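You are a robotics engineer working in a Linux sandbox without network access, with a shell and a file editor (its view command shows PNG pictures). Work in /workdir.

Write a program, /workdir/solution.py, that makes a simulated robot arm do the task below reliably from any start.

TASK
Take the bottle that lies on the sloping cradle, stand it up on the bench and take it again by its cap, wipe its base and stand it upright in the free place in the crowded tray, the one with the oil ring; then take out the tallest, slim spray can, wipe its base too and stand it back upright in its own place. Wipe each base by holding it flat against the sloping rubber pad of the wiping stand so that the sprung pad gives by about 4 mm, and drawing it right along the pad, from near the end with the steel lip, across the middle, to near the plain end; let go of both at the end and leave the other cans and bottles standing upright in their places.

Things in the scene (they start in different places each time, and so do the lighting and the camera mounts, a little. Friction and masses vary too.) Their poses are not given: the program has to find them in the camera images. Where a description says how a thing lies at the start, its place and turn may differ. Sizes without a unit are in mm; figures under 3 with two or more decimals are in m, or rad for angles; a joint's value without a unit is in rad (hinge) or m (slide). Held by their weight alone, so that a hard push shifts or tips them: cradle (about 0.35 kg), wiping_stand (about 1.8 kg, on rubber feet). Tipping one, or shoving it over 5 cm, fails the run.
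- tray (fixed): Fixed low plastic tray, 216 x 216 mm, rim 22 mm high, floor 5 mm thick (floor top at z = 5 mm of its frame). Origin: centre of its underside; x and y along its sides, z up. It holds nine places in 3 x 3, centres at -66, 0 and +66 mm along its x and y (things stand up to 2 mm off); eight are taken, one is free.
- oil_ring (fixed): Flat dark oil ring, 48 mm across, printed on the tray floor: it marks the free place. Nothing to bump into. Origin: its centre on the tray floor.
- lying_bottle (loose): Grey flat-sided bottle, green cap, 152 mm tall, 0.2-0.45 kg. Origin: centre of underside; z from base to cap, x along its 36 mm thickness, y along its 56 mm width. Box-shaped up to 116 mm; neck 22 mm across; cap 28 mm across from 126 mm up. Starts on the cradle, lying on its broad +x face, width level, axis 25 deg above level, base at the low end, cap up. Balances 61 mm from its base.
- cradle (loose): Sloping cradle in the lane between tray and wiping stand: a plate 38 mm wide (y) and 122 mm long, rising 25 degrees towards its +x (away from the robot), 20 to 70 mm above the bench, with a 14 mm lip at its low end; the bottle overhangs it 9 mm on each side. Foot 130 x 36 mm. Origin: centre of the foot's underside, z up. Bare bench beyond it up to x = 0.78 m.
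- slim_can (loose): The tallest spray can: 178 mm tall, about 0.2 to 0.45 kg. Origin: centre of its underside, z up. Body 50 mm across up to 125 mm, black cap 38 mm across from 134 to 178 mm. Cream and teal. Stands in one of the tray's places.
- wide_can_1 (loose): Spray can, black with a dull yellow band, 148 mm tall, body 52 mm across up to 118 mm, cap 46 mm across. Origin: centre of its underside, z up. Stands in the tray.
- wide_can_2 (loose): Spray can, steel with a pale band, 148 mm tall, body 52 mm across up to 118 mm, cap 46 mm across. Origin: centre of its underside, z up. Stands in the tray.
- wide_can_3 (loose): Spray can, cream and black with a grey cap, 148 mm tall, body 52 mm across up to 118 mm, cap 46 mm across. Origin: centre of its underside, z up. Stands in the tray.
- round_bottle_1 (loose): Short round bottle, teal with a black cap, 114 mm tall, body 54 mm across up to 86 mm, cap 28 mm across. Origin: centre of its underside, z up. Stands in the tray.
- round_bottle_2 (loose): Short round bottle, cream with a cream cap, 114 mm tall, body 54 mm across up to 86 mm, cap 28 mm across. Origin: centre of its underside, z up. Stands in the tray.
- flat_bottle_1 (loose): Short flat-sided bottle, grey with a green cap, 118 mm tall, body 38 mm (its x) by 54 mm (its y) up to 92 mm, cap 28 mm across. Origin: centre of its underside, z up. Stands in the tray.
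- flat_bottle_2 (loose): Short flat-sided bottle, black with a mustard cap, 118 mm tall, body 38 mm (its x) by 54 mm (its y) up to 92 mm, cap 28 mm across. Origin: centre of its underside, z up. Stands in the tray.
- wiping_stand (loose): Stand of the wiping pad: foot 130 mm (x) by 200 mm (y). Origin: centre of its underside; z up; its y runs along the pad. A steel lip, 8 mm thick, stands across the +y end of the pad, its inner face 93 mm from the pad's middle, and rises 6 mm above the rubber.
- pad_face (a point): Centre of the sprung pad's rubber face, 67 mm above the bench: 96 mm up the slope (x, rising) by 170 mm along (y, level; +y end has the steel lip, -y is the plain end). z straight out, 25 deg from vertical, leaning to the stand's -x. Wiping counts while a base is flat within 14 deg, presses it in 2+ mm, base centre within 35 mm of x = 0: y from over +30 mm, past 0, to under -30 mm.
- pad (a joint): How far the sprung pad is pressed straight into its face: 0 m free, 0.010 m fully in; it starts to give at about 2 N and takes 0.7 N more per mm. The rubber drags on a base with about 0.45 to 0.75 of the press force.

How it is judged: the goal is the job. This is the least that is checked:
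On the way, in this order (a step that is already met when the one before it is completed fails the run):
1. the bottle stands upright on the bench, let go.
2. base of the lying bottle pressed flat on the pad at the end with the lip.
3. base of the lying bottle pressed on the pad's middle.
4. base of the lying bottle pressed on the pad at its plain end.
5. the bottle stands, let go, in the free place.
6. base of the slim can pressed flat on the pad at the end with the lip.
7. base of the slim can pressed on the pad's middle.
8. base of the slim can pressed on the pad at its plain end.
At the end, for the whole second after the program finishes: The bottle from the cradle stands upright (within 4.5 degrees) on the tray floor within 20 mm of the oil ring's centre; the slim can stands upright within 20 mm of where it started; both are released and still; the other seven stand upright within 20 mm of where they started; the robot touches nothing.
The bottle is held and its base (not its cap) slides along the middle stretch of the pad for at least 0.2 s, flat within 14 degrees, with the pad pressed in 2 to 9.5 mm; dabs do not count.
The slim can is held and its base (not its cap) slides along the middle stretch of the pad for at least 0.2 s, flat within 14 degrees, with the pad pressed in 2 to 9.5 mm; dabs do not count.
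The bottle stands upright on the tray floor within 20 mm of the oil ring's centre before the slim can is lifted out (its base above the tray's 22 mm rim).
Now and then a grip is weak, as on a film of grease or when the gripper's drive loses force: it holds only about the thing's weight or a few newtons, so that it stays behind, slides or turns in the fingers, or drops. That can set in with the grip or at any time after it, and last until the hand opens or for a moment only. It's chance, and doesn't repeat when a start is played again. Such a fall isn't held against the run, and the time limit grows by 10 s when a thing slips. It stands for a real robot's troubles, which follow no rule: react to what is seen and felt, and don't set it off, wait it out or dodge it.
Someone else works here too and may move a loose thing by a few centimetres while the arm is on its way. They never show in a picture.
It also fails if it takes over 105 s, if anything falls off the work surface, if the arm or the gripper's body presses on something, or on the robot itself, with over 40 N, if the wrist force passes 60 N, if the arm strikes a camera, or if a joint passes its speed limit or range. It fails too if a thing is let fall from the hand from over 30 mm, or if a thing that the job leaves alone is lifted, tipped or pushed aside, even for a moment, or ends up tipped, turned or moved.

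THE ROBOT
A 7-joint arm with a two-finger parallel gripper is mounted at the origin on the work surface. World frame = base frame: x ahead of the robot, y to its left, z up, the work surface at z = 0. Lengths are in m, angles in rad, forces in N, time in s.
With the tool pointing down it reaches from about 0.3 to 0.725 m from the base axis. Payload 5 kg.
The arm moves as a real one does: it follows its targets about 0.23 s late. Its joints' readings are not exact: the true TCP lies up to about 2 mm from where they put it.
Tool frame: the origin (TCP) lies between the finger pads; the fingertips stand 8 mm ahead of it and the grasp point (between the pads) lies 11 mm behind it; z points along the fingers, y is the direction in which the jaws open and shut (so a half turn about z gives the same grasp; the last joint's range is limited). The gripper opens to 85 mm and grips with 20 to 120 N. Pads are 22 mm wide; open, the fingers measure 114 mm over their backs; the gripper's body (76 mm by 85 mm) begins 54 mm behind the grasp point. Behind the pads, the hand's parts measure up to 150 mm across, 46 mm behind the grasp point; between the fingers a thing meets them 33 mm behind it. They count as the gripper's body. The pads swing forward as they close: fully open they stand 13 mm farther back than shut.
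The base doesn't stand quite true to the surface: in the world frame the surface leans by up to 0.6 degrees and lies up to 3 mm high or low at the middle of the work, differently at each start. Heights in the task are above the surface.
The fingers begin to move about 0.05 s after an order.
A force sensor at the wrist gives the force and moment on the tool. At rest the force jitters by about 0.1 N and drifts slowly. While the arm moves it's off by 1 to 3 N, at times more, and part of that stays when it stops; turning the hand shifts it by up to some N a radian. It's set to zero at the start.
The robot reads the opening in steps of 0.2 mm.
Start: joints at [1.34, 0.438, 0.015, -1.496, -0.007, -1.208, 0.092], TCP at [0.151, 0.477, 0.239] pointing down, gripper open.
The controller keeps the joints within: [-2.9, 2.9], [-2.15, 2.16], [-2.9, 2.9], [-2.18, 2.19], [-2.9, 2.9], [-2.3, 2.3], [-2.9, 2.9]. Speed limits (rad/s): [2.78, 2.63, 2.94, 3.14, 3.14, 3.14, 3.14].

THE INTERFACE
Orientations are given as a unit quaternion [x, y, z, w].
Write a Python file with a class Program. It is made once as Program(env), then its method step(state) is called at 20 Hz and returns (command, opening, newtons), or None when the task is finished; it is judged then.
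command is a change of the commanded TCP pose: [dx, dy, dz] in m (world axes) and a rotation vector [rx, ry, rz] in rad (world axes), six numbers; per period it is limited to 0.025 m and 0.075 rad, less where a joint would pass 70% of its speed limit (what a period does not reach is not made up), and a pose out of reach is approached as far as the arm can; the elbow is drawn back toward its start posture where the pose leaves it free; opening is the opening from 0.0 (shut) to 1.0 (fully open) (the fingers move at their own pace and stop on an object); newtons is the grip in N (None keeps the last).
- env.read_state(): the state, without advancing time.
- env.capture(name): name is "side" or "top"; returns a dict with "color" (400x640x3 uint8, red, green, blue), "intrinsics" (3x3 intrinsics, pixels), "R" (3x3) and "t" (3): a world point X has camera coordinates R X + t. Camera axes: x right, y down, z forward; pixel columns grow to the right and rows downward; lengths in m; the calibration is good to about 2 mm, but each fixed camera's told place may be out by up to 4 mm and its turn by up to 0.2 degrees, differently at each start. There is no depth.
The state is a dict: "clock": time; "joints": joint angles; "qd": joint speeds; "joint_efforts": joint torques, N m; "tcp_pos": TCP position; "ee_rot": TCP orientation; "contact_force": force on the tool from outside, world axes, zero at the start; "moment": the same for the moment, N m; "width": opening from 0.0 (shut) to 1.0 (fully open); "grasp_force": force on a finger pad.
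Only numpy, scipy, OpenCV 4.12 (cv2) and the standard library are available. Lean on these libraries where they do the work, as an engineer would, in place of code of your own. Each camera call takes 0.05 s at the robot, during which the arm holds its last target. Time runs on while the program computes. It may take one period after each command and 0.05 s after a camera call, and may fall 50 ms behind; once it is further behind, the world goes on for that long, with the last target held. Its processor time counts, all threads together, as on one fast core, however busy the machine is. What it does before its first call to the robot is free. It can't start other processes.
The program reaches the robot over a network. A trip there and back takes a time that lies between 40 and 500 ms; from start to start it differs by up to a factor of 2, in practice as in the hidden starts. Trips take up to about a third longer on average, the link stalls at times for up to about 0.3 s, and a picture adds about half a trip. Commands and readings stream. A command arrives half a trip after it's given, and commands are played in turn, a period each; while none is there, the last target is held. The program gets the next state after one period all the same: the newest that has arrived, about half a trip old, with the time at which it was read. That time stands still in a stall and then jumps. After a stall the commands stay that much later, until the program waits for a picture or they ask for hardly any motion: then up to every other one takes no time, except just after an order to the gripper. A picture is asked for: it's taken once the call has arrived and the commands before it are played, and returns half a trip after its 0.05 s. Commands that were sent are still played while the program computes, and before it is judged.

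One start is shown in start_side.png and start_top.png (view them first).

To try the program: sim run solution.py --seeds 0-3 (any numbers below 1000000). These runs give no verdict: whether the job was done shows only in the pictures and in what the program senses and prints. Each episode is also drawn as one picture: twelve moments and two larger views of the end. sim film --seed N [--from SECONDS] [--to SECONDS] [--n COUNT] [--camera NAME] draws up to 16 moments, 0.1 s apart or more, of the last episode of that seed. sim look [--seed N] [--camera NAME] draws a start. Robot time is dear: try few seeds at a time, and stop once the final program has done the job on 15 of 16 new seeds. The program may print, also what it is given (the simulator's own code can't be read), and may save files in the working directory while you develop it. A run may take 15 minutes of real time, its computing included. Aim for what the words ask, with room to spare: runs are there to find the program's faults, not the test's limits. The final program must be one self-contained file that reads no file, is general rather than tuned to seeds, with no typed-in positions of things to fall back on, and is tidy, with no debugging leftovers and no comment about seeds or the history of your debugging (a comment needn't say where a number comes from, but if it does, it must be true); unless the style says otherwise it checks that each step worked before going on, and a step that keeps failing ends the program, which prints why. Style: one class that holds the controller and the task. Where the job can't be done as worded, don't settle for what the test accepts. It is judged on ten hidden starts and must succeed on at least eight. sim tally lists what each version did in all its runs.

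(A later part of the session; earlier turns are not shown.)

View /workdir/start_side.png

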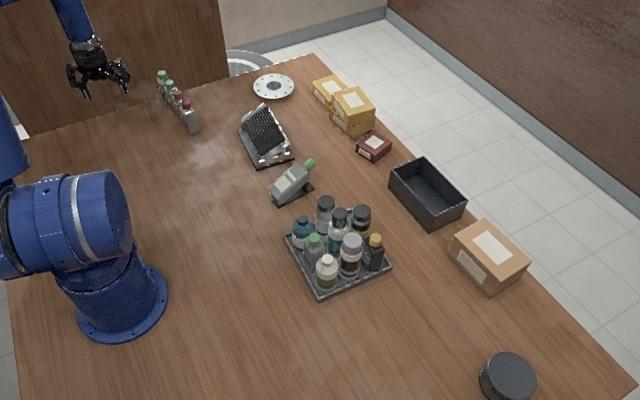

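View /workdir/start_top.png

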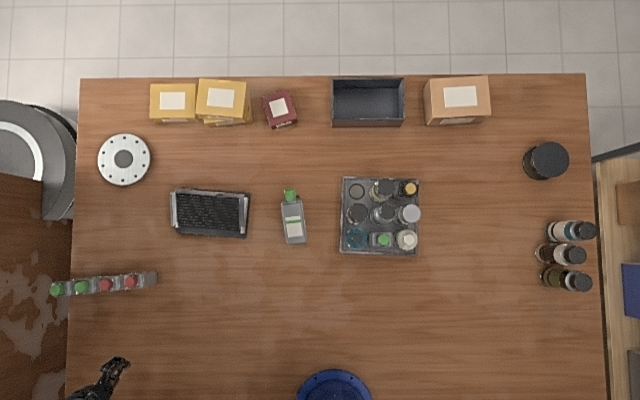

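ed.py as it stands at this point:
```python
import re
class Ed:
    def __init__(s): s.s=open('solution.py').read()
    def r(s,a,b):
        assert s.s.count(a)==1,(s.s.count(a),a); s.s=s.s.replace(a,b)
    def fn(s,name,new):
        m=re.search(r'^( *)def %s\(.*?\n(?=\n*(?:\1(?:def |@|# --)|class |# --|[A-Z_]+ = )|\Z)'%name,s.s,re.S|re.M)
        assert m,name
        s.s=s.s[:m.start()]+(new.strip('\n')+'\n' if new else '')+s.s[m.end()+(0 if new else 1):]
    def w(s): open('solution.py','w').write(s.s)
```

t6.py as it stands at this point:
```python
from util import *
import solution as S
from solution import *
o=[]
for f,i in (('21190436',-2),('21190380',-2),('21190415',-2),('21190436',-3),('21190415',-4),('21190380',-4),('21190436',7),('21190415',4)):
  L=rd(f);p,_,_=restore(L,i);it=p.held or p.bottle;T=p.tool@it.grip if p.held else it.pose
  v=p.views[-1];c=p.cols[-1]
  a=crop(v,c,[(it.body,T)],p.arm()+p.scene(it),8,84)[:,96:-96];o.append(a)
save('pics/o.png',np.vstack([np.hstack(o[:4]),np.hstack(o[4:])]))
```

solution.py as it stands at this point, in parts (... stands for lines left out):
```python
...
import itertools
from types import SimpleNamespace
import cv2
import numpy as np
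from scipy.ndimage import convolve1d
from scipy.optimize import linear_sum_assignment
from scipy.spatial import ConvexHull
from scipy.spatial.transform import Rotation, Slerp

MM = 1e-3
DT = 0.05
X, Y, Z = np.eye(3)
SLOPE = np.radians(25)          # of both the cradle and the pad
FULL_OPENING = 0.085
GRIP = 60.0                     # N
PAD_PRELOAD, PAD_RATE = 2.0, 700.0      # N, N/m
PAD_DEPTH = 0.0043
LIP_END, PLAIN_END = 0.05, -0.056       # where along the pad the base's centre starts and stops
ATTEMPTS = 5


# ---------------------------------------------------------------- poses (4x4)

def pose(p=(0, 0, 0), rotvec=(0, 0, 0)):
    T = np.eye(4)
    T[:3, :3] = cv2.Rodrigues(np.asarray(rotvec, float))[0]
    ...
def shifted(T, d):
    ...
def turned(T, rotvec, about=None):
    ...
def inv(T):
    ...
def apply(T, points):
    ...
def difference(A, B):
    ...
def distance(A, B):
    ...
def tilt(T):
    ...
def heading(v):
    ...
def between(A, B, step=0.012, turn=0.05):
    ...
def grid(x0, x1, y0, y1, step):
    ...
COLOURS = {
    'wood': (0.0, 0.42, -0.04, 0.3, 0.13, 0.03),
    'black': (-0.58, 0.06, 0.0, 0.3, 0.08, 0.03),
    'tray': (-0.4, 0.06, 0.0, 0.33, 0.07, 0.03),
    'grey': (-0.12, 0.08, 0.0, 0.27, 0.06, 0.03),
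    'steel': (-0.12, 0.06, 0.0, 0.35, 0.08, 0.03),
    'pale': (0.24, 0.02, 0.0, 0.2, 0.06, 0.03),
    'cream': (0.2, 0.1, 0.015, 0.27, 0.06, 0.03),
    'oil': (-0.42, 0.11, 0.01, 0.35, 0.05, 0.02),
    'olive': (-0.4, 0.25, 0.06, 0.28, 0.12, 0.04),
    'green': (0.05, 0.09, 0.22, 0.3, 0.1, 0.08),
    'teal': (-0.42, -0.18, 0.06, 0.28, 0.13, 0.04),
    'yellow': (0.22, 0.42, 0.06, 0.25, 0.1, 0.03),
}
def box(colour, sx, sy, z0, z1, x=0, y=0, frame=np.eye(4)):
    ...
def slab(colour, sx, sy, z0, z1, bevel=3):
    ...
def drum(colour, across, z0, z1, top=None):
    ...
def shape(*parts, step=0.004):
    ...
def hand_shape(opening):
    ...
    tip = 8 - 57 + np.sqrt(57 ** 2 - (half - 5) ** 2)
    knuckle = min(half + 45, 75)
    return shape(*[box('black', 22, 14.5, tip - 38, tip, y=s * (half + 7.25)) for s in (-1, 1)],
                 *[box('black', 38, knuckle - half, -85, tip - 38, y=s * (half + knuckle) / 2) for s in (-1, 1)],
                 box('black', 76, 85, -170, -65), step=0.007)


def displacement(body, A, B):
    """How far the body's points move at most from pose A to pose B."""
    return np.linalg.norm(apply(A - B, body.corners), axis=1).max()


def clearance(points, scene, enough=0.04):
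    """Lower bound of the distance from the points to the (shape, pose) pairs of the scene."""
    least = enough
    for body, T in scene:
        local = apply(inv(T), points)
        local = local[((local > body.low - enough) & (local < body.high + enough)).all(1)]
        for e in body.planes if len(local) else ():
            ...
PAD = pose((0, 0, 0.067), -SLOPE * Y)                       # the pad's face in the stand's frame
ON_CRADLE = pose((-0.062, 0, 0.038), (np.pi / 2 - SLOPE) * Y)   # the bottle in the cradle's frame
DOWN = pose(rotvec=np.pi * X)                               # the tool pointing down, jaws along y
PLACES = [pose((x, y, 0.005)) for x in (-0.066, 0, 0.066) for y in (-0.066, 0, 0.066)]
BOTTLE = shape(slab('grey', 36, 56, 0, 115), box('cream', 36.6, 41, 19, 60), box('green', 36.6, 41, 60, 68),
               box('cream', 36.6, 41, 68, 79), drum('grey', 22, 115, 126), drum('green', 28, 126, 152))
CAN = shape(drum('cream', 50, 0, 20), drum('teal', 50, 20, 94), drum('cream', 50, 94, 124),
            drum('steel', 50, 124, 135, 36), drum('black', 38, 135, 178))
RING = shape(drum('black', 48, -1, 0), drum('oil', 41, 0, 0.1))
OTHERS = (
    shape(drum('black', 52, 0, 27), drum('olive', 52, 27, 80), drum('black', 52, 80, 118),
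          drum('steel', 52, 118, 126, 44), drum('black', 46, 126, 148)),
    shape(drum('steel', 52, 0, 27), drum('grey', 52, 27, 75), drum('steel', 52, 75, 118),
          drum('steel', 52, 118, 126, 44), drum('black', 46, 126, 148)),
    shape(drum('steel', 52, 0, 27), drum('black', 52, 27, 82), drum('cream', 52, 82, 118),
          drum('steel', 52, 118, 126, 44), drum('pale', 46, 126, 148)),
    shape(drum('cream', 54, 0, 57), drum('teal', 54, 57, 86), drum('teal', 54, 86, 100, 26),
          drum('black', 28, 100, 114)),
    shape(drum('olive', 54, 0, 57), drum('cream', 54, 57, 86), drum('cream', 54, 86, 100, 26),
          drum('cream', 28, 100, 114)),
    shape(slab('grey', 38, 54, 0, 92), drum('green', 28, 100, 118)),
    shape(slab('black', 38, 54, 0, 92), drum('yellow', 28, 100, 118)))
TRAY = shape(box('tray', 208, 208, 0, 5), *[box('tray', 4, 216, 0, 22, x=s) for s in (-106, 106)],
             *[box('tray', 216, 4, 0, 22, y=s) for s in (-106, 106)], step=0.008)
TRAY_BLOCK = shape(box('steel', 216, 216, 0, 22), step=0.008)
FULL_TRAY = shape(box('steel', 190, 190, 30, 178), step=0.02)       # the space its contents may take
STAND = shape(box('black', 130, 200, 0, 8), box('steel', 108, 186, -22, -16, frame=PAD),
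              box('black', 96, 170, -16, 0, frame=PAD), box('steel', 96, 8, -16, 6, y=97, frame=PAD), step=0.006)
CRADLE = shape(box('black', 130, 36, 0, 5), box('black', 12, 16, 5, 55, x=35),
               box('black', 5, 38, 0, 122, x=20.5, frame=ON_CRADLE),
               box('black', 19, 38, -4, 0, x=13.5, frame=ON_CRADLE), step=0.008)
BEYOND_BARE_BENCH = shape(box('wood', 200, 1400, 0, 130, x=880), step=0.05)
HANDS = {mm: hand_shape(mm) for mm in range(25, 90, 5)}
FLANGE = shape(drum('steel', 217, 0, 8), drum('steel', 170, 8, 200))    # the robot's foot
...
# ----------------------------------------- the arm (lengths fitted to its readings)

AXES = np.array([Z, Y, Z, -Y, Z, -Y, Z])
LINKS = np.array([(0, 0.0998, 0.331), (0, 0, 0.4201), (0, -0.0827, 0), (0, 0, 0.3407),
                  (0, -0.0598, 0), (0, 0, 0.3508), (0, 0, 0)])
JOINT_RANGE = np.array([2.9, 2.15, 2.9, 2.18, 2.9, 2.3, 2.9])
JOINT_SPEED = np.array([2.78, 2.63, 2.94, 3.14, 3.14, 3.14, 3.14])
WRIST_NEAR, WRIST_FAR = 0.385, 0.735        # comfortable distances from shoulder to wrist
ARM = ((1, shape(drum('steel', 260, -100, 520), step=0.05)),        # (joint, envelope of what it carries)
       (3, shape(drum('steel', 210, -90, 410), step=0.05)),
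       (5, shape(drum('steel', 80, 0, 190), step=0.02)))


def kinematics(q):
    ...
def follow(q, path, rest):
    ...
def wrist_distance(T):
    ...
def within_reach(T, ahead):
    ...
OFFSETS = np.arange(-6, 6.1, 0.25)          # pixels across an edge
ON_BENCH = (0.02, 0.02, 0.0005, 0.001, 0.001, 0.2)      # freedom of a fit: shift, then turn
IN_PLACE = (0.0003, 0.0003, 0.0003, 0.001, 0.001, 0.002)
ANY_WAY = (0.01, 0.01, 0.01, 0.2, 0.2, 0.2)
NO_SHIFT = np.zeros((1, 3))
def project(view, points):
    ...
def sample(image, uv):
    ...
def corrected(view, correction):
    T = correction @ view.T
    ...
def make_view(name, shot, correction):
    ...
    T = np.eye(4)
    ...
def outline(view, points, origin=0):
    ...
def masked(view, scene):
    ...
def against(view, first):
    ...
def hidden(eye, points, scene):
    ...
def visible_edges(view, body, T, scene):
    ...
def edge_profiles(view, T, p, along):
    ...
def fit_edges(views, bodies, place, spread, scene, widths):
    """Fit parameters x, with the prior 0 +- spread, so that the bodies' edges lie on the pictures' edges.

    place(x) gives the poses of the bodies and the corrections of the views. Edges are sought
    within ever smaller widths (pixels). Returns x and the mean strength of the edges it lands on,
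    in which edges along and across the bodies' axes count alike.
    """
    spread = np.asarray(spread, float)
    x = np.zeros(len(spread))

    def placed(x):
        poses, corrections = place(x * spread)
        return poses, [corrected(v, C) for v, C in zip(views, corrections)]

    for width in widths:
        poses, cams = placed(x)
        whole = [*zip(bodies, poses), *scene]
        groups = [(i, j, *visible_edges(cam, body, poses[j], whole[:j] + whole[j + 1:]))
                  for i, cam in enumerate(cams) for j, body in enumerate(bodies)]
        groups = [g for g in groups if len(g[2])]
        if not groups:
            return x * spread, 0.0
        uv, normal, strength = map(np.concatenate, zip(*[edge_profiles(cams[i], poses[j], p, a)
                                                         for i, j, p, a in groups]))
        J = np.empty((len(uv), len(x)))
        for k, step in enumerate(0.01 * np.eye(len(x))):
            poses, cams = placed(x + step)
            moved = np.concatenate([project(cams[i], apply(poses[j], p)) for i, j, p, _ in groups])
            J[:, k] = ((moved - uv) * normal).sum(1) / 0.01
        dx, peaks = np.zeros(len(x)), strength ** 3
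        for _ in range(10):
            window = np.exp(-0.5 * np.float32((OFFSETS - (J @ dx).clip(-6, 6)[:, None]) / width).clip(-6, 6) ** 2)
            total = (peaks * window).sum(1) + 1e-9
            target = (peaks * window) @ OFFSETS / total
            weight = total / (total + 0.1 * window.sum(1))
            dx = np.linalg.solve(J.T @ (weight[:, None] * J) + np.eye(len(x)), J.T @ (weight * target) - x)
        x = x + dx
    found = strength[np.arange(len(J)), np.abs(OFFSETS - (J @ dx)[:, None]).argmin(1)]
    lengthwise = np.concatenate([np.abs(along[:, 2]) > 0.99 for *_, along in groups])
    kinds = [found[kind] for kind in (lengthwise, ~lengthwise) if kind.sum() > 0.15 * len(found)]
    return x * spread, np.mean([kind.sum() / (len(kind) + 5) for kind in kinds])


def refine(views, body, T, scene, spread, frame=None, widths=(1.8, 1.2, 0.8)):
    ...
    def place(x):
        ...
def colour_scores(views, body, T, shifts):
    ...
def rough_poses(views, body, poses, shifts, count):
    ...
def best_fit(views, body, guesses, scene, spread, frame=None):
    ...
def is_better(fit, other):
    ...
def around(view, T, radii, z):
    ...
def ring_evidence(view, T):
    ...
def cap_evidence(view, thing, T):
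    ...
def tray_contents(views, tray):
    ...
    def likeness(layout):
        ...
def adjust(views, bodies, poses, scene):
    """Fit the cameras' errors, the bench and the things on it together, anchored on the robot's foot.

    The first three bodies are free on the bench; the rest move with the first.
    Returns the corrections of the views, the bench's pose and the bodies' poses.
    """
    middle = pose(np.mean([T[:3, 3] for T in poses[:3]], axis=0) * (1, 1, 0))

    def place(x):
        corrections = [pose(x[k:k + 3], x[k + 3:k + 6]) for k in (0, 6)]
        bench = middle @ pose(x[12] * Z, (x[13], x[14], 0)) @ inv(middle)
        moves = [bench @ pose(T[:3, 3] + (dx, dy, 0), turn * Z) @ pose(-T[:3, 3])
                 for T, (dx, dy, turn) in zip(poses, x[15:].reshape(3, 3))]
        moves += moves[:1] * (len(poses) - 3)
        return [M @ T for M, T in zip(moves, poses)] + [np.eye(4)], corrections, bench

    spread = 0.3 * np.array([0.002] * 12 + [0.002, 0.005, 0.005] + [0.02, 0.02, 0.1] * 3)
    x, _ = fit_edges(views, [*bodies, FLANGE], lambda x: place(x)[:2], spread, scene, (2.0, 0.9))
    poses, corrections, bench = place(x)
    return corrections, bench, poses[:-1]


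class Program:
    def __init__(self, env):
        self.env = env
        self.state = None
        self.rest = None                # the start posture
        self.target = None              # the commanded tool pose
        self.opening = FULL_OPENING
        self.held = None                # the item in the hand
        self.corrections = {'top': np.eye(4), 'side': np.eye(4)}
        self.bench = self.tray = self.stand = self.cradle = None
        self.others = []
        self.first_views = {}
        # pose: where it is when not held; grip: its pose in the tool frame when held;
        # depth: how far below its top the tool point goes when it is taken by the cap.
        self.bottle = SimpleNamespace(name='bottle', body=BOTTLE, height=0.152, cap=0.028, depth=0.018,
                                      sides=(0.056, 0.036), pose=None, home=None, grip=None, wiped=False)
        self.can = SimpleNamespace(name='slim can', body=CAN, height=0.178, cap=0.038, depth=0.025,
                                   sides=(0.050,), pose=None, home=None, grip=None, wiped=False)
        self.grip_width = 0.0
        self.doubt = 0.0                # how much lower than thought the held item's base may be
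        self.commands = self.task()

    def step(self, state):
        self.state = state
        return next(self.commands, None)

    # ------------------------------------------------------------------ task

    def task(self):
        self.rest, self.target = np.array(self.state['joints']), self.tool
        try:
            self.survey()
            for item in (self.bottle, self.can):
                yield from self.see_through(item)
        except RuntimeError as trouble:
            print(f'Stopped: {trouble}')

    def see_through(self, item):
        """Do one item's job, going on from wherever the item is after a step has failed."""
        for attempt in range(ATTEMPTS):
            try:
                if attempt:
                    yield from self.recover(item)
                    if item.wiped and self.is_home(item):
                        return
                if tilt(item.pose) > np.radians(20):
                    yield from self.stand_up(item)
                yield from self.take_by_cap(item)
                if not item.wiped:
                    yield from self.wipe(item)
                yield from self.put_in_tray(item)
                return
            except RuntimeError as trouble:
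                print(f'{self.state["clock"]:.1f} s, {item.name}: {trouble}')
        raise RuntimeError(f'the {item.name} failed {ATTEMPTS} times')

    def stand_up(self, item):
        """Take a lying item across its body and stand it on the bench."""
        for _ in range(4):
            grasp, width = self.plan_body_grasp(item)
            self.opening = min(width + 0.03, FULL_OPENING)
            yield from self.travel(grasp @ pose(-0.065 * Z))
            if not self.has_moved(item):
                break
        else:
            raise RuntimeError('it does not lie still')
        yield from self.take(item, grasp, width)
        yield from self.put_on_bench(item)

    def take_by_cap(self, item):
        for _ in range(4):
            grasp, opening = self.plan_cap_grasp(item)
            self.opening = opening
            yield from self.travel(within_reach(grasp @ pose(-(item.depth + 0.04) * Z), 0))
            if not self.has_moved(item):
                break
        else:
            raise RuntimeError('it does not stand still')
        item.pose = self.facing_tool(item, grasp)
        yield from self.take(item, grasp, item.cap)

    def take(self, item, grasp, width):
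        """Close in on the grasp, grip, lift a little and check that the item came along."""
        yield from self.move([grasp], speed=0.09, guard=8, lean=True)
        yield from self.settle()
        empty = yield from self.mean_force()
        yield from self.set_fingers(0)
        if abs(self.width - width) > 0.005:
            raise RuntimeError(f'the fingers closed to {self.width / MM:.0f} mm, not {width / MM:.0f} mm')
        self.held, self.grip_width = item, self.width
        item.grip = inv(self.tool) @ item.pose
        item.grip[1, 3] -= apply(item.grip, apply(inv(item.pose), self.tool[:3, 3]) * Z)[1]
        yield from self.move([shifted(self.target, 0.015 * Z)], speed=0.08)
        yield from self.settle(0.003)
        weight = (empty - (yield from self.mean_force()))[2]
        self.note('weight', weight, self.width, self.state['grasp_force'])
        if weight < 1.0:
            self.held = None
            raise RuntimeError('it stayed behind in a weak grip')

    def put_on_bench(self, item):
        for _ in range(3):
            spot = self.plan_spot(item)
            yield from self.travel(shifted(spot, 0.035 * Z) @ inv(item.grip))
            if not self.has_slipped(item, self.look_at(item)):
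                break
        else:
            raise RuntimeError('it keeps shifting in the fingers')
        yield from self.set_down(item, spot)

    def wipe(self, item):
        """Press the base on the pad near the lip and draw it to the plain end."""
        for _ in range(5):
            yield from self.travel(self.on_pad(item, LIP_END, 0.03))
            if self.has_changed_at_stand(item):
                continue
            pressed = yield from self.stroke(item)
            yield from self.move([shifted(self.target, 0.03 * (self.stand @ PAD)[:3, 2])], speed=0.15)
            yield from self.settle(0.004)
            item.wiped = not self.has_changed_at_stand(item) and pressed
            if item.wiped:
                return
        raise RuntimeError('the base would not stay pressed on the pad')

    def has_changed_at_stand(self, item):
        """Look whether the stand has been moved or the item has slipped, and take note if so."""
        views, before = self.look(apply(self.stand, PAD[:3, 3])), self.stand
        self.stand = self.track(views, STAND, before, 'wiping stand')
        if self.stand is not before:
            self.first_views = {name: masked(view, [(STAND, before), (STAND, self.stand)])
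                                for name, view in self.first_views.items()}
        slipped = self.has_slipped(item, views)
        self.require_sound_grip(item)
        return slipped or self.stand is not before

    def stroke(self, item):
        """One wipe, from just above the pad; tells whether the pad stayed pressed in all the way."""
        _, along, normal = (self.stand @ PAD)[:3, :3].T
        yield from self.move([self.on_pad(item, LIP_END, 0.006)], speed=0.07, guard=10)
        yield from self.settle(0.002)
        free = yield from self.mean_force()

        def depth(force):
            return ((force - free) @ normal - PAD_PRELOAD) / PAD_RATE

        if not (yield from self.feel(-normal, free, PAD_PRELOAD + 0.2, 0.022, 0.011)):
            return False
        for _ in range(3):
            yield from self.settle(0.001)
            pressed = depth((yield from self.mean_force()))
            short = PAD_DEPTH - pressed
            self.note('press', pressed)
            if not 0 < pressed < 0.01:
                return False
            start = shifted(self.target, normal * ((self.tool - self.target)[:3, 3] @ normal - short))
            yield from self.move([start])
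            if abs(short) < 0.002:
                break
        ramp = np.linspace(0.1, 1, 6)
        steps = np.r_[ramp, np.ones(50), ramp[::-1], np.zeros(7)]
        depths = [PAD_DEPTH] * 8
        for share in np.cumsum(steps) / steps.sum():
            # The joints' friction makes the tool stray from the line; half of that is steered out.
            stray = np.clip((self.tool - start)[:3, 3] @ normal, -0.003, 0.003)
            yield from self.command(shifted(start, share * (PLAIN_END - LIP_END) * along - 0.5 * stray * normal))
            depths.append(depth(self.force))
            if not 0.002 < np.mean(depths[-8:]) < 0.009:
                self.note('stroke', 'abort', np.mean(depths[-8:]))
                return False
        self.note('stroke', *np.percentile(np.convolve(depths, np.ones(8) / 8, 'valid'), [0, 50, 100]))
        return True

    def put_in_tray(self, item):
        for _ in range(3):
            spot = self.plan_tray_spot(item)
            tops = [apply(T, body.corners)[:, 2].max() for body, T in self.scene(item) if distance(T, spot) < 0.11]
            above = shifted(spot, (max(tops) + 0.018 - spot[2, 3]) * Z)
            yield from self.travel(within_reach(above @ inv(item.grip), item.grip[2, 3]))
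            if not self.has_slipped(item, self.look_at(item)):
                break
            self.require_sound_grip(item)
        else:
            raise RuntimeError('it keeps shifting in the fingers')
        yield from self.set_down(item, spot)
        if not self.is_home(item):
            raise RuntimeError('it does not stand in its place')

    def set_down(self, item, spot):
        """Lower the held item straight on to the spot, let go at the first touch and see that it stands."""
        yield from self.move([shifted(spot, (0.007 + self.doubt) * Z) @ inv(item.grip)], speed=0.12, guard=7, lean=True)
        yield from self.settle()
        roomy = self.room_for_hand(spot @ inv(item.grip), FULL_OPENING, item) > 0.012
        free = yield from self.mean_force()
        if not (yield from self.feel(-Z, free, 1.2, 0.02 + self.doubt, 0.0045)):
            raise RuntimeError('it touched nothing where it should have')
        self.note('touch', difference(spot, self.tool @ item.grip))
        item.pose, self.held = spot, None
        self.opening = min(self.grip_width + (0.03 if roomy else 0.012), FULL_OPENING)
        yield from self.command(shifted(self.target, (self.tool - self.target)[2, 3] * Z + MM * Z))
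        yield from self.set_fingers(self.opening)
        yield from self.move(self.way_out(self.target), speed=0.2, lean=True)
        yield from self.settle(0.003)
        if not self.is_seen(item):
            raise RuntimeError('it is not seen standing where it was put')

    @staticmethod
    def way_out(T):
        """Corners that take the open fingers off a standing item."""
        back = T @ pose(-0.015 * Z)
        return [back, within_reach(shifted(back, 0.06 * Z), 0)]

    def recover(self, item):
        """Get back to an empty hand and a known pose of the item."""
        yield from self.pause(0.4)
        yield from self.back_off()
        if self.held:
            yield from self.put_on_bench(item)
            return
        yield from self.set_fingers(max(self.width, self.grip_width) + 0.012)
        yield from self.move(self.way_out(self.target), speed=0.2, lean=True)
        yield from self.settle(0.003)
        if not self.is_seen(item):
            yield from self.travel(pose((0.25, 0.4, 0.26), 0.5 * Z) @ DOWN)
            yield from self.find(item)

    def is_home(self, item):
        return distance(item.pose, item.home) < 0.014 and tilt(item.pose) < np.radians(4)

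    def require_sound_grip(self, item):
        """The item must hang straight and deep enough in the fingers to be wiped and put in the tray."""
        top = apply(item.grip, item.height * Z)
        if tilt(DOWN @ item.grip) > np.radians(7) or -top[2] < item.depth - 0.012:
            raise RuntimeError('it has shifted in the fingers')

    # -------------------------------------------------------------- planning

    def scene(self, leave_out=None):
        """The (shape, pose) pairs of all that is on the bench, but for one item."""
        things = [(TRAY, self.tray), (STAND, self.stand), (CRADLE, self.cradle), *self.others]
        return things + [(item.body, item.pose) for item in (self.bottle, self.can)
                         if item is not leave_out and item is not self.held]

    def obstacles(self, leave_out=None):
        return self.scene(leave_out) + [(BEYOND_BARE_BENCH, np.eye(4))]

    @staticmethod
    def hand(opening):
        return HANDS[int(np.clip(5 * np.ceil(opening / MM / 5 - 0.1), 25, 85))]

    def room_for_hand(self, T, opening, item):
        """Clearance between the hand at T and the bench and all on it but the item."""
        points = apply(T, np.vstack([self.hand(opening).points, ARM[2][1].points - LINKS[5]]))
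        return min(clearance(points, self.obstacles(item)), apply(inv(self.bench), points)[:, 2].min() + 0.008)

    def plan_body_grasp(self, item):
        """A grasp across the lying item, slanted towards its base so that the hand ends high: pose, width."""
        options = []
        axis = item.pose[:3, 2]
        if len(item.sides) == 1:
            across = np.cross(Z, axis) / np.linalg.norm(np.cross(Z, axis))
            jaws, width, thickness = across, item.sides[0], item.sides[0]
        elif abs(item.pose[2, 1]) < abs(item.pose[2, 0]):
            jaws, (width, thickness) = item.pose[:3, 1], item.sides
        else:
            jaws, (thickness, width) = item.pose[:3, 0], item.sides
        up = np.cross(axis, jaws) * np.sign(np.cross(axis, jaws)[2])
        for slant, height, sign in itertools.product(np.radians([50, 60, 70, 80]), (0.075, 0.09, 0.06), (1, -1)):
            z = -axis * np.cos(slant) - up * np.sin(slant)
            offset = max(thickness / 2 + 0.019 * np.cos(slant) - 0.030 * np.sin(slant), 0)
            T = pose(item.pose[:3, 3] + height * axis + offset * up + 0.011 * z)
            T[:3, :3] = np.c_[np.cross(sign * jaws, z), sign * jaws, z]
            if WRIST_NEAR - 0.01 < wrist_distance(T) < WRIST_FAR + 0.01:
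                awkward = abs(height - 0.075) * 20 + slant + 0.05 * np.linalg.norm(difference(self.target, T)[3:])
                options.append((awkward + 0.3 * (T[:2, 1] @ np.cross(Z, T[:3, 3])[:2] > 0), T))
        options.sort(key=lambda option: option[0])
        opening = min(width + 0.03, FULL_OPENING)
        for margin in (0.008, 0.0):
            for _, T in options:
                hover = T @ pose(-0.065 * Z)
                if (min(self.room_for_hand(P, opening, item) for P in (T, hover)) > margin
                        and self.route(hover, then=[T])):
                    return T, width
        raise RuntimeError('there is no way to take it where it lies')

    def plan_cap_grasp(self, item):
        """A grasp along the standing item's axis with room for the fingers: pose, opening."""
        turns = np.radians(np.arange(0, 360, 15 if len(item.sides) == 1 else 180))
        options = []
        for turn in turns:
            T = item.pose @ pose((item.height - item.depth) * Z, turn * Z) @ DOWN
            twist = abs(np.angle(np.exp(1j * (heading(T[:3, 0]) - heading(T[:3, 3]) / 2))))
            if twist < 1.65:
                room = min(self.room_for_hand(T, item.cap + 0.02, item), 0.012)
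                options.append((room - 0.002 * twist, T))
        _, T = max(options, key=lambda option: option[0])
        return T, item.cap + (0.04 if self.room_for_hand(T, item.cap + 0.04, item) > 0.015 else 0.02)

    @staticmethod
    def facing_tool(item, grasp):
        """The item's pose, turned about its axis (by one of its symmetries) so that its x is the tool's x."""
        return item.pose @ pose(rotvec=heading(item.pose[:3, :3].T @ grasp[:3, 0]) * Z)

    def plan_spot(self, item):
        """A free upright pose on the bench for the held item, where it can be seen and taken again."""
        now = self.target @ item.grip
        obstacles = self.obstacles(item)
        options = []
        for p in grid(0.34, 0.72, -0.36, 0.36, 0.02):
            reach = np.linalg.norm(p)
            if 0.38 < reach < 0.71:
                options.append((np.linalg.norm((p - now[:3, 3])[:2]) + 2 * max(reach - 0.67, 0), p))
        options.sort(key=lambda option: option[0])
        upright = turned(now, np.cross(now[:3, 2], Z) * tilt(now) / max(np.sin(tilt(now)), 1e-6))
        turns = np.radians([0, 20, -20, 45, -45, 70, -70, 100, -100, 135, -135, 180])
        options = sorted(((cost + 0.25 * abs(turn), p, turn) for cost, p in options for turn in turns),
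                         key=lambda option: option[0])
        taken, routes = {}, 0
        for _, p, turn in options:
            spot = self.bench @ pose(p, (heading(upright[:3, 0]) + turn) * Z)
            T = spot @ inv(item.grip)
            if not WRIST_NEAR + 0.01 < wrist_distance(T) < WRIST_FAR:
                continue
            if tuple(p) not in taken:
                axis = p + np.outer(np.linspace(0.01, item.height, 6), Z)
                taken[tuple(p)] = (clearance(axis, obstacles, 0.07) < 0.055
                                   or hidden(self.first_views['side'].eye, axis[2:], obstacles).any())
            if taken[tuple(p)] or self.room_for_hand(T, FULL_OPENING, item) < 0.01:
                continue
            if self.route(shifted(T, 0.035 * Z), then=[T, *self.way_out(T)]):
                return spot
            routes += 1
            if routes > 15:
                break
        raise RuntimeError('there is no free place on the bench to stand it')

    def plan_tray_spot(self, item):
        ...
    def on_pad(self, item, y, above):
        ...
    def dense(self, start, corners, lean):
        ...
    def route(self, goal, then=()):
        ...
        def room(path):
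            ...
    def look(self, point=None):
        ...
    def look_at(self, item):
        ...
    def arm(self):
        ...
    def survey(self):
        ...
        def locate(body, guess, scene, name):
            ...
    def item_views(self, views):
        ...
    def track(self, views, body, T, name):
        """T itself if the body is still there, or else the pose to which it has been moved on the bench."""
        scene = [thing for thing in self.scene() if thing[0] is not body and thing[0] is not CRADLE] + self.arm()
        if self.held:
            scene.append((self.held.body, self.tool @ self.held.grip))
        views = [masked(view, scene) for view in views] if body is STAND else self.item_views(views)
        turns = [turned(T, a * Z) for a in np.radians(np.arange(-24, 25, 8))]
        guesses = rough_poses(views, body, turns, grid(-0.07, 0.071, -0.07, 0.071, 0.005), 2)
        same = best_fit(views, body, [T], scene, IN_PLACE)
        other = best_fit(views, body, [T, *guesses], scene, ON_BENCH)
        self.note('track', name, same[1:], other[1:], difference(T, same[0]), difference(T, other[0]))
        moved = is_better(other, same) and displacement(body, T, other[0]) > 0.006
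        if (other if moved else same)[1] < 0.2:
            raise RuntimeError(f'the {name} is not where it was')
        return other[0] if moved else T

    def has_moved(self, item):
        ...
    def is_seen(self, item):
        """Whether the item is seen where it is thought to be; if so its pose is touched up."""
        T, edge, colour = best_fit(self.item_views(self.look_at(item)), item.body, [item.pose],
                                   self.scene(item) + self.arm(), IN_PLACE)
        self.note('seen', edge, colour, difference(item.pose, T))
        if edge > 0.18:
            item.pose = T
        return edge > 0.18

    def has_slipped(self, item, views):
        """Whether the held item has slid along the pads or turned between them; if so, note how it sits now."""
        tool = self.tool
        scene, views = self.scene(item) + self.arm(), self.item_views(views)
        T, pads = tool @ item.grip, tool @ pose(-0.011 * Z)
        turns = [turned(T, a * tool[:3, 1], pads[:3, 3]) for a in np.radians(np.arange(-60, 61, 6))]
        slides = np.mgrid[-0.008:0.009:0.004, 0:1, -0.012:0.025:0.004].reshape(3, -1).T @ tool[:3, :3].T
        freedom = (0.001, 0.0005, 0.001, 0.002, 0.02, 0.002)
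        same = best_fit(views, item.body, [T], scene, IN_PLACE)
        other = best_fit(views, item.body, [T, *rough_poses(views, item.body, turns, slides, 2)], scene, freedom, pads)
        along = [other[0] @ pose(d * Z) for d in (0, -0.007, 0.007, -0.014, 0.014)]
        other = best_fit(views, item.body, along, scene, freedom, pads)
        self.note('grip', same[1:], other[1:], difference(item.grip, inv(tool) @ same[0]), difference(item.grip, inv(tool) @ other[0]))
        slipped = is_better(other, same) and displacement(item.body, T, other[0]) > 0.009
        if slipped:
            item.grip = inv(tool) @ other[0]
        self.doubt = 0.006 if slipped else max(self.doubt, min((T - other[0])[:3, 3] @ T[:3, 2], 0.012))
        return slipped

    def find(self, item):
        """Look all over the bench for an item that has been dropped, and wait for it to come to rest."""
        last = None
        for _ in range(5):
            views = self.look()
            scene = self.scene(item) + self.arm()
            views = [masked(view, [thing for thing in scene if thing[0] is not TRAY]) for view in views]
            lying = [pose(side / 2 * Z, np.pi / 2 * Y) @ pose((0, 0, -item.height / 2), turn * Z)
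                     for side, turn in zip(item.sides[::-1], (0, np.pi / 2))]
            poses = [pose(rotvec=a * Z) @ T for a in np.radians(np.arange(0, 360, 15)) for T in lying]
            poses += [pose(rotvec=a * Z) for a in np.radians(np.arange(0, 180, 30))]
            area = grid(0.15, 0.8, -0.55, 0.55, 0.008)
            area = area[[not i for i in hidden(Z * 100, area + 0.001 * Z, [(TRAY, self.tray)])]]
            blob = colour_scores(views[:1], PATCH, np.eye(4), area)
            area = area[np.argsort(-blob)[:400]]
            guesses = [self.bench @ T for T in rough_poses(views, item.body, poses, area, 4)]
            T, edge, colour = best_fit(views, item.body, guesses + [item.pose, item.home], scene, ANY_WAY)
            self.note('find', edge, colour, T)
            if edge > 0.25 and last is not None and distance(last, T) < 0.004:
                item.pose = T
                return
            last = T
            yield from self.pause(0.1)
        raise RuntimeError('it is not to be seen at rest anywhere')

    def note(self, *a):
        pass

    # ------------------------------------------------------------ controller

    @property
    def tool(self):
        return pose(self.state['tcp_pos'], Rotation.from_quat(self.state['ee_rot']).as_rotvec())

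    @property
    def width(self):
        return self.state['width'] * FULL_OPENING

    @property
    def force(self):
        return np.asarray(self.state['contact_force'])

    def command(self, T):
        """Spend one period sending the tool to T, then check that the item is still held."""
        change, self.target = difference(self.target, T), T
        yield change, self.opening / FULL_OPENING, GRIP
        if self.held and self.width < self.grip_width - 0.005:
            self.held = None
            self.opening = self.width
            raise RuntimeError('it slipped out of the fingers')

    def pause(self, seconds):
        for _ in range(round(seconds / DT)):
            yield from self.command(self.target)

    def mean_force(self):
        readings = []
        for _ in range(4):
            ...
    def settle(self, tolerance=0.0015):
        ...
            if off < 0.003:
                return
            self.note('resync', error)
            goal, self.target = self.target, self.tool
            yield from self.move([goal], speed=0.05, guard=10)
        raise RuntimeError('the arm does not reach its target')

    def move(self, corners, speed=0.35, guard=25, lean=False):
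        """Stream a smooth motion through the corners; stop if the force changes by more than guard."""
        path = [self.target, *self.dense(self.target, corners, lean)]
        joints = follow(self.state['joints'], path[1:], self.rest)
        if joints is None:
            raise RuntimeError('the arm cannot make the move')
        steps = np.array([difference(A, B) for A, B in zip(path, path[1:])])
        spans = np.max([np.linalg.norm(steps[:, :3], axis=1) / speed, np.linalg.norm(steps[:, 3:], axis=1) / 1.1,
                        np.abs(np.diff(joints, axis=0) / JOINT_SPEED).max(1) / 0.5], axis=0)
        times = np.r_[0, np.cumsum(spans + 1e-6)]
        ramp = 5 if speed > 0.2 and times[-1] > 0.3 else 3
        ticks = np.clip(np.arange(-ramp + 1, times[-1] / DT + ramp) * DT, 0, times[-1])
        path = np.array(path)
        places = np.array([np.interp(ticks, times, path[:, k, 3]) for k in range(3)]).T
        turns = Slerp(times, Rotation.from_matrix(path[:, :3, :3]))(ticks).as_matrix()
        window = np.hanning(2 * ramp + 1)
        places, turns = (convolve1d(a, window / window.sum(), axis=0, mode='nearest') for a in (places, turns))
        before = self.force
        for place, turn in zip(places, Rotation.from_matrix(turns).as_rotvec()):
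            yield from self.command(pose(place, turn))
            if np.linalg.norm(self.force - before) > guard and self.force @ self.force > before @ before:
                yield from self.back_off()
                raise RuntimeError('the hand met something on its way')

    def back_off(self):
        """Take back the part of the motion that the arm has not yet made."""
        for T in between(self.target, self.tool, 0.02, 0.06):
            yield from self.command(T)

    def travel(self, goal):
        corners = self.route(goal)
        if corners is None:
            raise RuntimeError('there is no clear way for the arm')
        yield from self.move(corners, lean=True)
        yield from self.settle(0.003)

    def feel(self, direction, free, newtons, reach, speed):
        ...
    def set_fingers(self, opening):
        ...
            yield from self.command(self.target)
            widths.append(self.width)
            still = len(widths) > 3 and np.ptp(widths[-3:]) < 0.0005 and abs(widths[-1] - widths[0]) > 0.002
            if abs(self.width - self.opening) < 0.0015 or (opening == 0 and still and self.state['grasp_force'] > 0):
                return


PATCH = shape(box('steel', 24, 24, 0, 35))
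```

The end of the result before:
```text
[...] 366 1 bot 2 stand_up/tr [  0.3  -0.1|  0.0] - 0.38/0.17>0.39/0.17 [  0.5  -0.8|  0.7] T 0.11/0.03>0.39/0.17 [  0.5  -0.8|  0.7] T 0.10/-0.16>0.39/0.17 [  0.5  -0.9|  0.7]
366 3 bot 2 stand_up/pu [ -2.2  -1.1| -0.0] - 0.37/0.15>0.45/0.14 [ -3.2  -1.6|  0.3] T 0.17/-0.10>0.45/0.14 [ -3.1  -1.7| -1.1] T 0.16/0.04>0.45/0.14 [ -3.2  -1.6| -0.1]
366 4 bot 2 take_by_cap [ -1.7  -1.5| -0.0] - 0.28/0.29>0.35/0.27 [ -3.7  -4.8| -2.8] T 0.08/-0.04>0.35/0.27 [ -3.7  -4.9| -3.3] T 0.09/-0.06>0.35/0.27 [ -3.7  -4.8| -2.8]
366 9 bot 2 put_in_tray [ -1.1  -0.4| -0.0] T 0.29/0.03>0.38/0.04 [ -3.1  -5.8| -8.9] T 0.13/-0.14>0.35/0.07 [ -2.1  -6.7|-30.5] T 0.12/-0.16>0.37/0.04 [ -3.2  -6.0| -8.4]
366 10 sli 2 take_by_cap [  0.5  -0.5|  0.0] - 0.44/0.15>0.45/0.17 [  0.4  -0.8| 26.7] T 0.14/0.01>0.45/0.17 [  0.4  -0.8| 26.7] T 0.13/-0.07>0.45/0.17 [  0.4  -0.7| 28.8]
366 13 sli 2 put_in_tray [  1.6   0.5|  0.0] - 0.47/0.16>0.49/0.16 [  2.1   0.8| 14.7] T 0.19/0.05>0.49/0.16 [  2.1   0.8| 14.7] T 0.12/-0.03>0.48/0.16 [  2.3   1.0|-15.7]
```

```bash
cd /workdir; python3 - <<'E'
from ed import *
e=Ed()
e.r("""    lengthwise = np.concatenate([np.abs(along[:, 2]) > 0.99 for *_, along in groups])
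    kinds = [found[kind] for kind in (lengthwise, ~lengthwise) if kind.sum() > 0.15 * len(found)]
    return x * spread, np.mean([kind.sum() / (len(kind) + 5) for kind in kinds])
""","""    return x * spread, found.sum() / (len(found) + 10)
""")
e.r("edges it lands on,\n    in which edges along and across the bodies' axes count alike.","edges it lands on.")
e.r("""        along = [other[0] @ pose(d * Z) for d in (0, -0.007, 0.007, -0.014, 0.014)]
        other = best_fit(views, item.body, along, scene, freedom, pads)
""","")
e.r("freedom = (0.001, 0.0005, 0.001, 0.002, 0.02, 0.002)","freedom = (0.002, 0.0005, 0.002, 0.002, 0.03, 0.002)")
e.r("displacement(item.body, T, other[0]) > 0.009","displacement(item.body, T, other[0]) > NOTICEABLE")
e.r("displacement(body, T, other[0]) > 0.006","displacement(body, T, other[0]) > NOTICEABLE")
e.r("ATTEMPTS = 5\n","NOTICEABLE = 0.009              # smaller changes of place than this are within the cameras' error\nATTEMPTS = 5\n")
e.fn('displacement','''
def displacement(body, A, B):
    """How far the ends of the body's long axis move at most from pose A to pose B."""
    size = body.high - body.low
    ends = (body.low + body.high) / 2 + np.outer((-0.5, 0.5), size * (size == size.max()))
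    return np.linalg.norm(apply(A - B, ends), axis=1).max()
''')
e.r("WRIST_NEAR, WRIST_FAR = 0.385, 0.735","WRIST_NEAR, WRIST_FAR = 0.385, 0.742")
e.fn('take_by_cap','''
    def take_by_cap(self, item):
        for _ in range(3):
            grasp, self.opening = self.plan_cap_grasp(item)
            yield from self.travel(within_reach(grasp @ pose(-(item.depth + 0.04) * Z), 0))
            if not self.has_moved(item):
                break
            yield from self.find(item)
            if tilt(item.pose) > LYING:
                raise RuntimeError('it has fallen over')
        else:
            raise RuntimeError('it does not stand still')
        item.pose = item.pose @ pose(rotvec=heading(item.pose[:3, :3].T @ grasp[:3, 0]) * Z)
        yield from self.take(item, grasp, item.cap)
''')
e.fn('facing_tool','');e.r("    @staticmethod\n    def plan_spot","    def plan_spot")
e.r("tilt(item.pose) > np.radians(20)","tilt(item.pose) > LYING")
e.r("FULL_OPENING = ","LYING = np.radians(20)          # a thing that leans more than this is taken across its body\nFULL_OPENING = ")
e.fn('take','''
    def take(self, item, grasp, width):
        """Close in on the grasp, grip, lift a little and check that the item came along."""
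        yield from self.move([grasp], speed=0.09, guard=8, lean=True)
        yield from self.settle()
        empty = yield from self.mean_force()
        yield from self.set_fingers(0)
        self.grip_width = self.width
        if abs(self.width - width) > 0.006:
            raise RuntimeError(f'the fingers closed to {self.width / MM:.0f} mm, not {width / MM:.0f} mm')
        item.grip = inv(self.tool) @ item.pose
        item.grip[1, 3] -= apply(item.grip, inv(item.grip)[2, 3] * Z)[1]    # the jaws have centred it
        yield from self.move([shifted(self.target, 0.012 * Z)], speed=0.08)
        yield from self.settle(0.003)
        weight = (empty - (yield from self.mean_force()))[2]
        self.note('weight', weight, self.width, self.state['grasp_force'])
        if weight < 1.0 or self.width < self.grip_width - 0.003:
            raise RuntimeError('it stayed behind in a weak grip')
        if self.state['grasp_force'] < GRIP / 2:
            raise RuntimeError('the grip is too weak to carry it')
        self.held, self.doubt, self.weak = item, 0.0, False
''')
e.r("        self.held = None                # the item in the hand\n","        self.held = None                # the item in the hand\n        self.weak = False               # whether the grip on it has been felt to weaken\n")
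e.r("""        yield from self.set_down(item, spot)

    def wipe""","""        yield from self.set_down(item, spot, 0.01)

    def wipe""")
e.r("""        yield from self.set_down(item, spot)
        if not self.is_home""","""        yield from self.set_down(item, spot, 0.006)
        if not self.is_home""")
e.r('''def set_down(self, item, spot):
        """Lower the held item straight on to the spot, let go at the first touch and see that it stands."""
''','''def set_down(self, item, spot, creep):
        """Lower the held item on to the spot, creeping the last part; let go at the touch and see it stand."""
''')
e.r("(0.007 + self.doubt)","(creep + self.doubt)")
e.r("0.02 + self.doubt, 0.0045","creep + self.doubt + 0.015, 0.0045")
e.r("""            yield from self.travel(self.on_pad(item, LIP_END, 0.03))
""","""            yield from self.travel(self.on_pad(item, LIP_END, 0.03), wary=True)
""")
e.r("yield from self.travel(within_reach(above @ inv(item.grip), item.grip[2, 3]))","yield from self.travel(within_reach(above @ inv(item.grip), item.grip[2, 3]), wary=not self.is_over_tray())")
e.r("self.on_pad(item, LIP_END, 0.006)","self.on_pad(item, LIP_END, 0.006 + self.doubt)")
e.r("PAD_PRELOAD + 0.2, 0.022, 0.011","PAD_PRELOAD + 0.2, 0.022 + self.doubt, 0.011")
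e.r("""        ramp = np.linspace(0.1, 1, 6)
""","""        # Pressing the pad in where it should still be free means that the item has slid out of the fingers.
        self.doubt = max((start - self.on_pad(item, LIP_END, -PAD_DEPTH))[:3, 3] @ normal - 0.002, 0)
        self.note('pad height', (start - self.on_pad(item, LIP_END, -PAD_DEPTH))[:3, 3] @ normal)
        ramp = np.linspace(0.1, 1, 6)
""")
e.fn('recover','''
    def recover(self, item):
        """Get back to an empty hand and a known pose of the item."""
        yield from self.pause(0.4)
        yield from self.back_off()
        if self.held:
            base = self.tool @ item.grip
            if np.linalg.norm((base - item.home)[:2, 3]) < 0.008 and self.weak and base[2, 3] < 0.15:
                yield from self.set_down(item, self.plan_tray_spot(item), 0.006)
            else:
                yield from self.put_on_bench(item)
            return
        yield from self.set_fingers(max(self.width, self.grip_width) + 0.012)
        yield from self.move(self.way_out(self.target), speed=0.2, lean=True)
        yield from self.settle(0.003)
        if self.dropped or not self.is_seen(item):
            yield from self.find(item)

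    def is_over_tray(self):
        return np.abs(apply(inv(self.tray), self.tool[:3, 3])[:2]).max() < 0.11
''')
e.r("        self.weak = False   ","        self.dropped = False            # whether it has been lost on the way and not been found again\n        self.weak = False   ")
e.r("""        if tilt(DOWN @ item.grip) > np.radians(7) or -top[2] < item.depth - 0.012:
            raise RuntimeError('it has shifted in the fingers')
""","""        if tilt(DOWN @ item.grip) > np.radians(7) or top[2] > 0.012 - item.depth or abs(top[0]) > 0.009:
            raise RuntimeError('it has shifted in the fingers')
        if self.weak and not self.is_over_tray():
            raise RuntimeError('the grip has weakened')
""")
e.fn('command','''
    def command(self, T):
        """Spend one period sending the tool to T, then check the hold on the item."""
        change, self.target = difference(self.target, T), T
        yield change, self.opening / FULL_OPENING, GRIP
        if self.held and self.width < self.grip_width - 0.005:
            self.held, self.dropped = None, True
            raise RuntimeError('it slipped out of the fingers')
        if self.held and self.state['grasp_force'] < GRIP / 2:
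            self.weak, self.doubt = True, 0.02
''')
e.r("guard=25, lean=False):","guard=25, lean=False, wary=False):")
e.r('''"""Stream a smooth motion through the corners; stop if the force changes by more than guard."""''','''"""Stream a smooth motion through the corners.

        It stops if the force grows by more than guard and, if wary, rather than carry on with a weakened grip.
        """''')
e.r("""                raise RuntimeError('the hand met something on its way')
""","""                raise RuntimeError('the hand met something on its way')
            if wary and self.weak and not self.is_over_tray():
                raise RuntimeError('the grip has weakened')
""")
e.r("def travel(self, goal):","def travel(self, goal, wary=False):")
e.r("yield from self.move(corners, lean=True)","yield from self.move(corners, lean=True, wary=wary)")
e.r("wary=not self.is_over_tray())","wary=True)")
e.r("self.scene(item) + self.arm(), IN_PLACE)\n        self.note('seen'","self.scene(item) + self.arm(), (0.001, 0.001, *IN_PLACE[2:]))\n        self.note('seen'")
e.fn('find','''
    def find(self, item):
        """With the arm out of the way, look all over the bench for the item and see that it is at rest."""
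        yield from self.travel(ASIDE)
        fit = self.search(item)
        for _ in range(4):
            again = best_fit(self.item_views(self.look()), item.body, [fit[0]], self.scene(item) + self.arm(), ANY_WAY)
            self.note('find', fit[1:], fit[0], again[1:], difference(fit[0], again[0]))
            if again[1] > 0.2 and not is_better(fit, again) and displacement(item.body, fit[0], again[0]) < 0.005:
                break
            fit = self.search(item)
        else:
            raise RuntimeError('it is not to be seen at rest anywhere')
        T = again[0]
        if tilt(T) < np.radians(8):
            ground = self.tray @ PLACES[4] if np.abs(apply(inv(self.tray), T[:3, 3])[:2]).max() < 0.1 else self.bench
            local = inv(ground) @ T
            T = ground @ pose(apply(local, item.height / 2 * Z) * (1, 1, 0), heading(local[:3, 0]) * Z)
        item.pose, self.dropped = T, False

    def search(self, item):
        """The best fit of the item, standing, lying or propped, wherever the pictures have changed."""
        views, scene = self.item_views(self.look()), self.scene(item) + self.arm()
        area = grid(0.1, 0.85, -0.6, 0.6, 0.008)
        area = area[np.argsort(-colour_scores(views[:1], PATCH, np.eye(4), area))[:500]]
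        sides = [pose(rotvec=np.pi / 2 * Y) @ pose(-item.height / 2 * Z, turn * Z)
                 for turn in (0, np.pi / 2)[:len(item.sides)]]

        def resting(T):
            return shifted(T, -apply(T, item.body.corners)[:, 2].min() * Z)

        flat = [resting(pose(rotvec=a * Z) @ T) for a in np.radians(np.arange(0, 360, 15)) for T in sides]
        standing = [pose(rotvec=a * Z) for a in np.radians(np.arange(0, 180, 30))]
        guesses = rough_poses(views, item.body, flat, area, 3) + rough_poses(views, item.body, standing, area, 2)
        near = np.mgrid[-0.018:0.019:0.006, -0.018:0.019:0.006, 0:0.061:0.01].reshape(3, -1).T
        for T in guesses[:3]:
            middle, level = apply(T, item.height / 2 * Z), np.cross(T[:3, 2], Z)
            propped = [resting(turned(turned(T, pitch * level, middle), yaw * Z, middle))
                       for pitch in np.radians(np.arange(-40, 41, 10)) for yaw in np.radians([-7, 0, 7])]
            guesses += rough_poses(views, item.body, propped, near, 2)
        return best_fit(views, item.body, [*guesses, item.pose, item.home], scene, ANY_WAY)
''')
e.s=e.s.replace("\n\nPATCH = shape(box('steel', 24, 24, 0, 35))\n","")
e.r("HANDS = ","PATCH = shape(box('steel', 24, 24, 0, 35))                  # stands for any piece of a lost item\nHANDS = ")
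e.r("PLACES = ","ASIDE = pose((0.26, 0.42, 0.26), 0.5 * Z) @ DOWN            # where the arm hides little from the cameras\nPLACES = ")
e.w()
E
python3 -c "import solution"; cat > go.sh <<'E'
cat solution.py dbg_tail.py $2 > dbg.py; sim run dbg.py --seeds $1 > out.txt; cat out.txt >> all.txt; grep -vE " (track|grip|weight) |drawn|^ +0\.. |printed" out.txt | cut -c1-220
E
time sh go.sh 7-10
```

```text
seed 7: ran (76.88 s, 4.12 s of it while the program computed)
  peaks (forces smoothed over 0.04 s; joint_speed as a share of its limit): {'wrist_N': 19.41, 'joint_speed': 0.51}
    LOG logs/r21816568.pkl
    17.0 touch [0.8 0.2 3.6 mm -0.0 -0.2 -0.0 d]
    19.2 seen 0.35 0.17 [-0.8 1.7 0.0 mm -0.0 -0.0 -0.0 d]
    32.4 press 0.0044
    32.7 pad height -0.0
    36.1 stroke 0.0029 0.0033 0.0044
    47.7 touch [0.6 0.1 -1.9 mm -0.0 -0.1 0.0 d]
    49.4 seen 0.28 0.0335 [0.1 -0.9 -0.0 mm 0.0 0.0 0.0 d]
    61.0 press 0.0038
    61.3 pad height 0.001
    64.8 stroke 0.0028 0.0036 0.0047
    73.6 touch [0.6 0.2 0.2 mm -0.0 -0.1 -0.0 d]
    75.4 seen 0.33 0.13 [0.5 -1.2 -0.0 mm 0.0 0.0 -0.0 d]
seed 8: ran (84.79 s, 5.17 s of it while the program computed)
  peaks (forces smoothed over 0.04 s; joint_speed as a share of its limit): {'wrist_N': 11.96, 'joint_speed': 0.51}
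    LOG logs/r21816704.pkl
    16.7 touch [0.5 0.3 1.5 mm -0.0 -0.1 0.0 d]
    18.6 seen 0.36 0.11 [-0.1 -0.2 -0.0 mm -0.0 -0.0 -0.0 d]
    31.5 press 0.0046
    31.8 pad height 0.0022
    35.3 stroke 0.0037 0.0042 0.0046
    45.4 touch [0.5 0.4 1.8 mm 0.0 -0.1 -0.0 d]
    47.2 seen 0.21 0.17 [-0.8 -0.1 -0.0 mm 0.0 -0.0 0.0 d]
    60.0 press 0.0051
    60.3 pad height 0.0002
    61.3 stroke abort 0.002
    67.7 press 0.0043
    68.0 pad height -0.0002
    71.5 stroke 0.0036 0.004 0.0044
    81.7 touch [1.0 0.6 -0.2 mm -0.0 -0.1 -0.0 d]
    83.4 seen 0.35 -0.15 [3.5 -0.3 0.1 mm -0.0 0.0 -0.0 d]
seed 9: ran (100.43 s, 5.53 s of it while the program computed)
  peaks (forces smoothed over 0.04 s; joint_speed as a share of its limit): {'wrist_N': 21.69, 'joint_speed': 0.52}; upsets: ['wiping_stand was moved 22 mm at 47.6 s']
    LOG logs/r21816753.pkl
    15.7 touch [1.1 0.7 3.7 mm 0.0 -0.2 0.0 d]
    17.6 seen 0.43 0.12 [-1.2 3.6 -0.0 mm -0.0 0.0 -0.0 d]
    32.5 touch [0.5 0.4 14.5 mm -0.0 -0.1 -0.0 d]
    34.5 seen 0.31 0.31 [-1.3 0.3 -0.1 mm 0.0 -0.0 -0.0 d]
    46.5 press 0.0044
    46.8 pad height 0.0004
    48.0 stroke abort 0.0017
    55.0 press 0.0044
    55.4 pad height -0.0004
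    58.8 stroke 0.0034 0.0044 0.0048
    68.6 touch [0.7 0.1 1.4 mm -0.0 -0.1 -0.0 d]
    70.6 seen 0.27 0.0144 [1.4 -0.2 0.0 mm -0.0 0.0 -0.0 d]
    83.5 press 0.0046
    83.8 pad height -0.0023
    87.3 stroke 0.0038 0.0044 0.0051
    97.2 touch [0.4 -0.0 0.1 mm -0.1 -0.1 -0.0 d]
    99.1 seen 0.34 -0.0896 [0.9 0.2 0.0 mm -0.0 0.0 -0.0 d]
seed 10: stopped at 115.01 s: out of time (115.01 s, 9.43 s of it while the program computed)
  peaks (forces smoothed over 0.04 s; joint_speed as a share of its limit): {'wrist_N': 44.14, 'joint_speed': 0.5}
    LOG logs/r21816740.pkl
    8.0 s, bottle: it stayed behind in a weak grip
    10.2 seen 0.31 0.26 [-0.5 1.5 0.1 mm -0.0 -0.0 0.0 d]
    22.5 touch [0.5 0.3 3.6 mm 0.0 -0.1 -0.0 d]
    24.6 seen 0.31 -0.0397 [-1.3 1.5 0.0 mm -0.0 -0.0 -0.0 d]
    38.2 press 0.0469
    46.0 press 0.0459
    53.9 press 0.0462
    61.8 press 0.0629
    68.7 press 0.0277
    70.2 s, bottle: the base would not stay pressed on the pad
    77.0 touch [0.5 0.3 1.0 mm 0.0 -0.1 -0.0 d]
    79.0 seen 0.23 0.43 [0.0 0.9 0.1 mm -0.0 -0.0 -0.0 d]
    90.7 press 0.0522
    98.2 press 0.0285
    106.3 press 0.0475
    114.5 press 0.0484
4 run

real	2m33.498s
user	0m0.051s
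sys	0m0.000s
```

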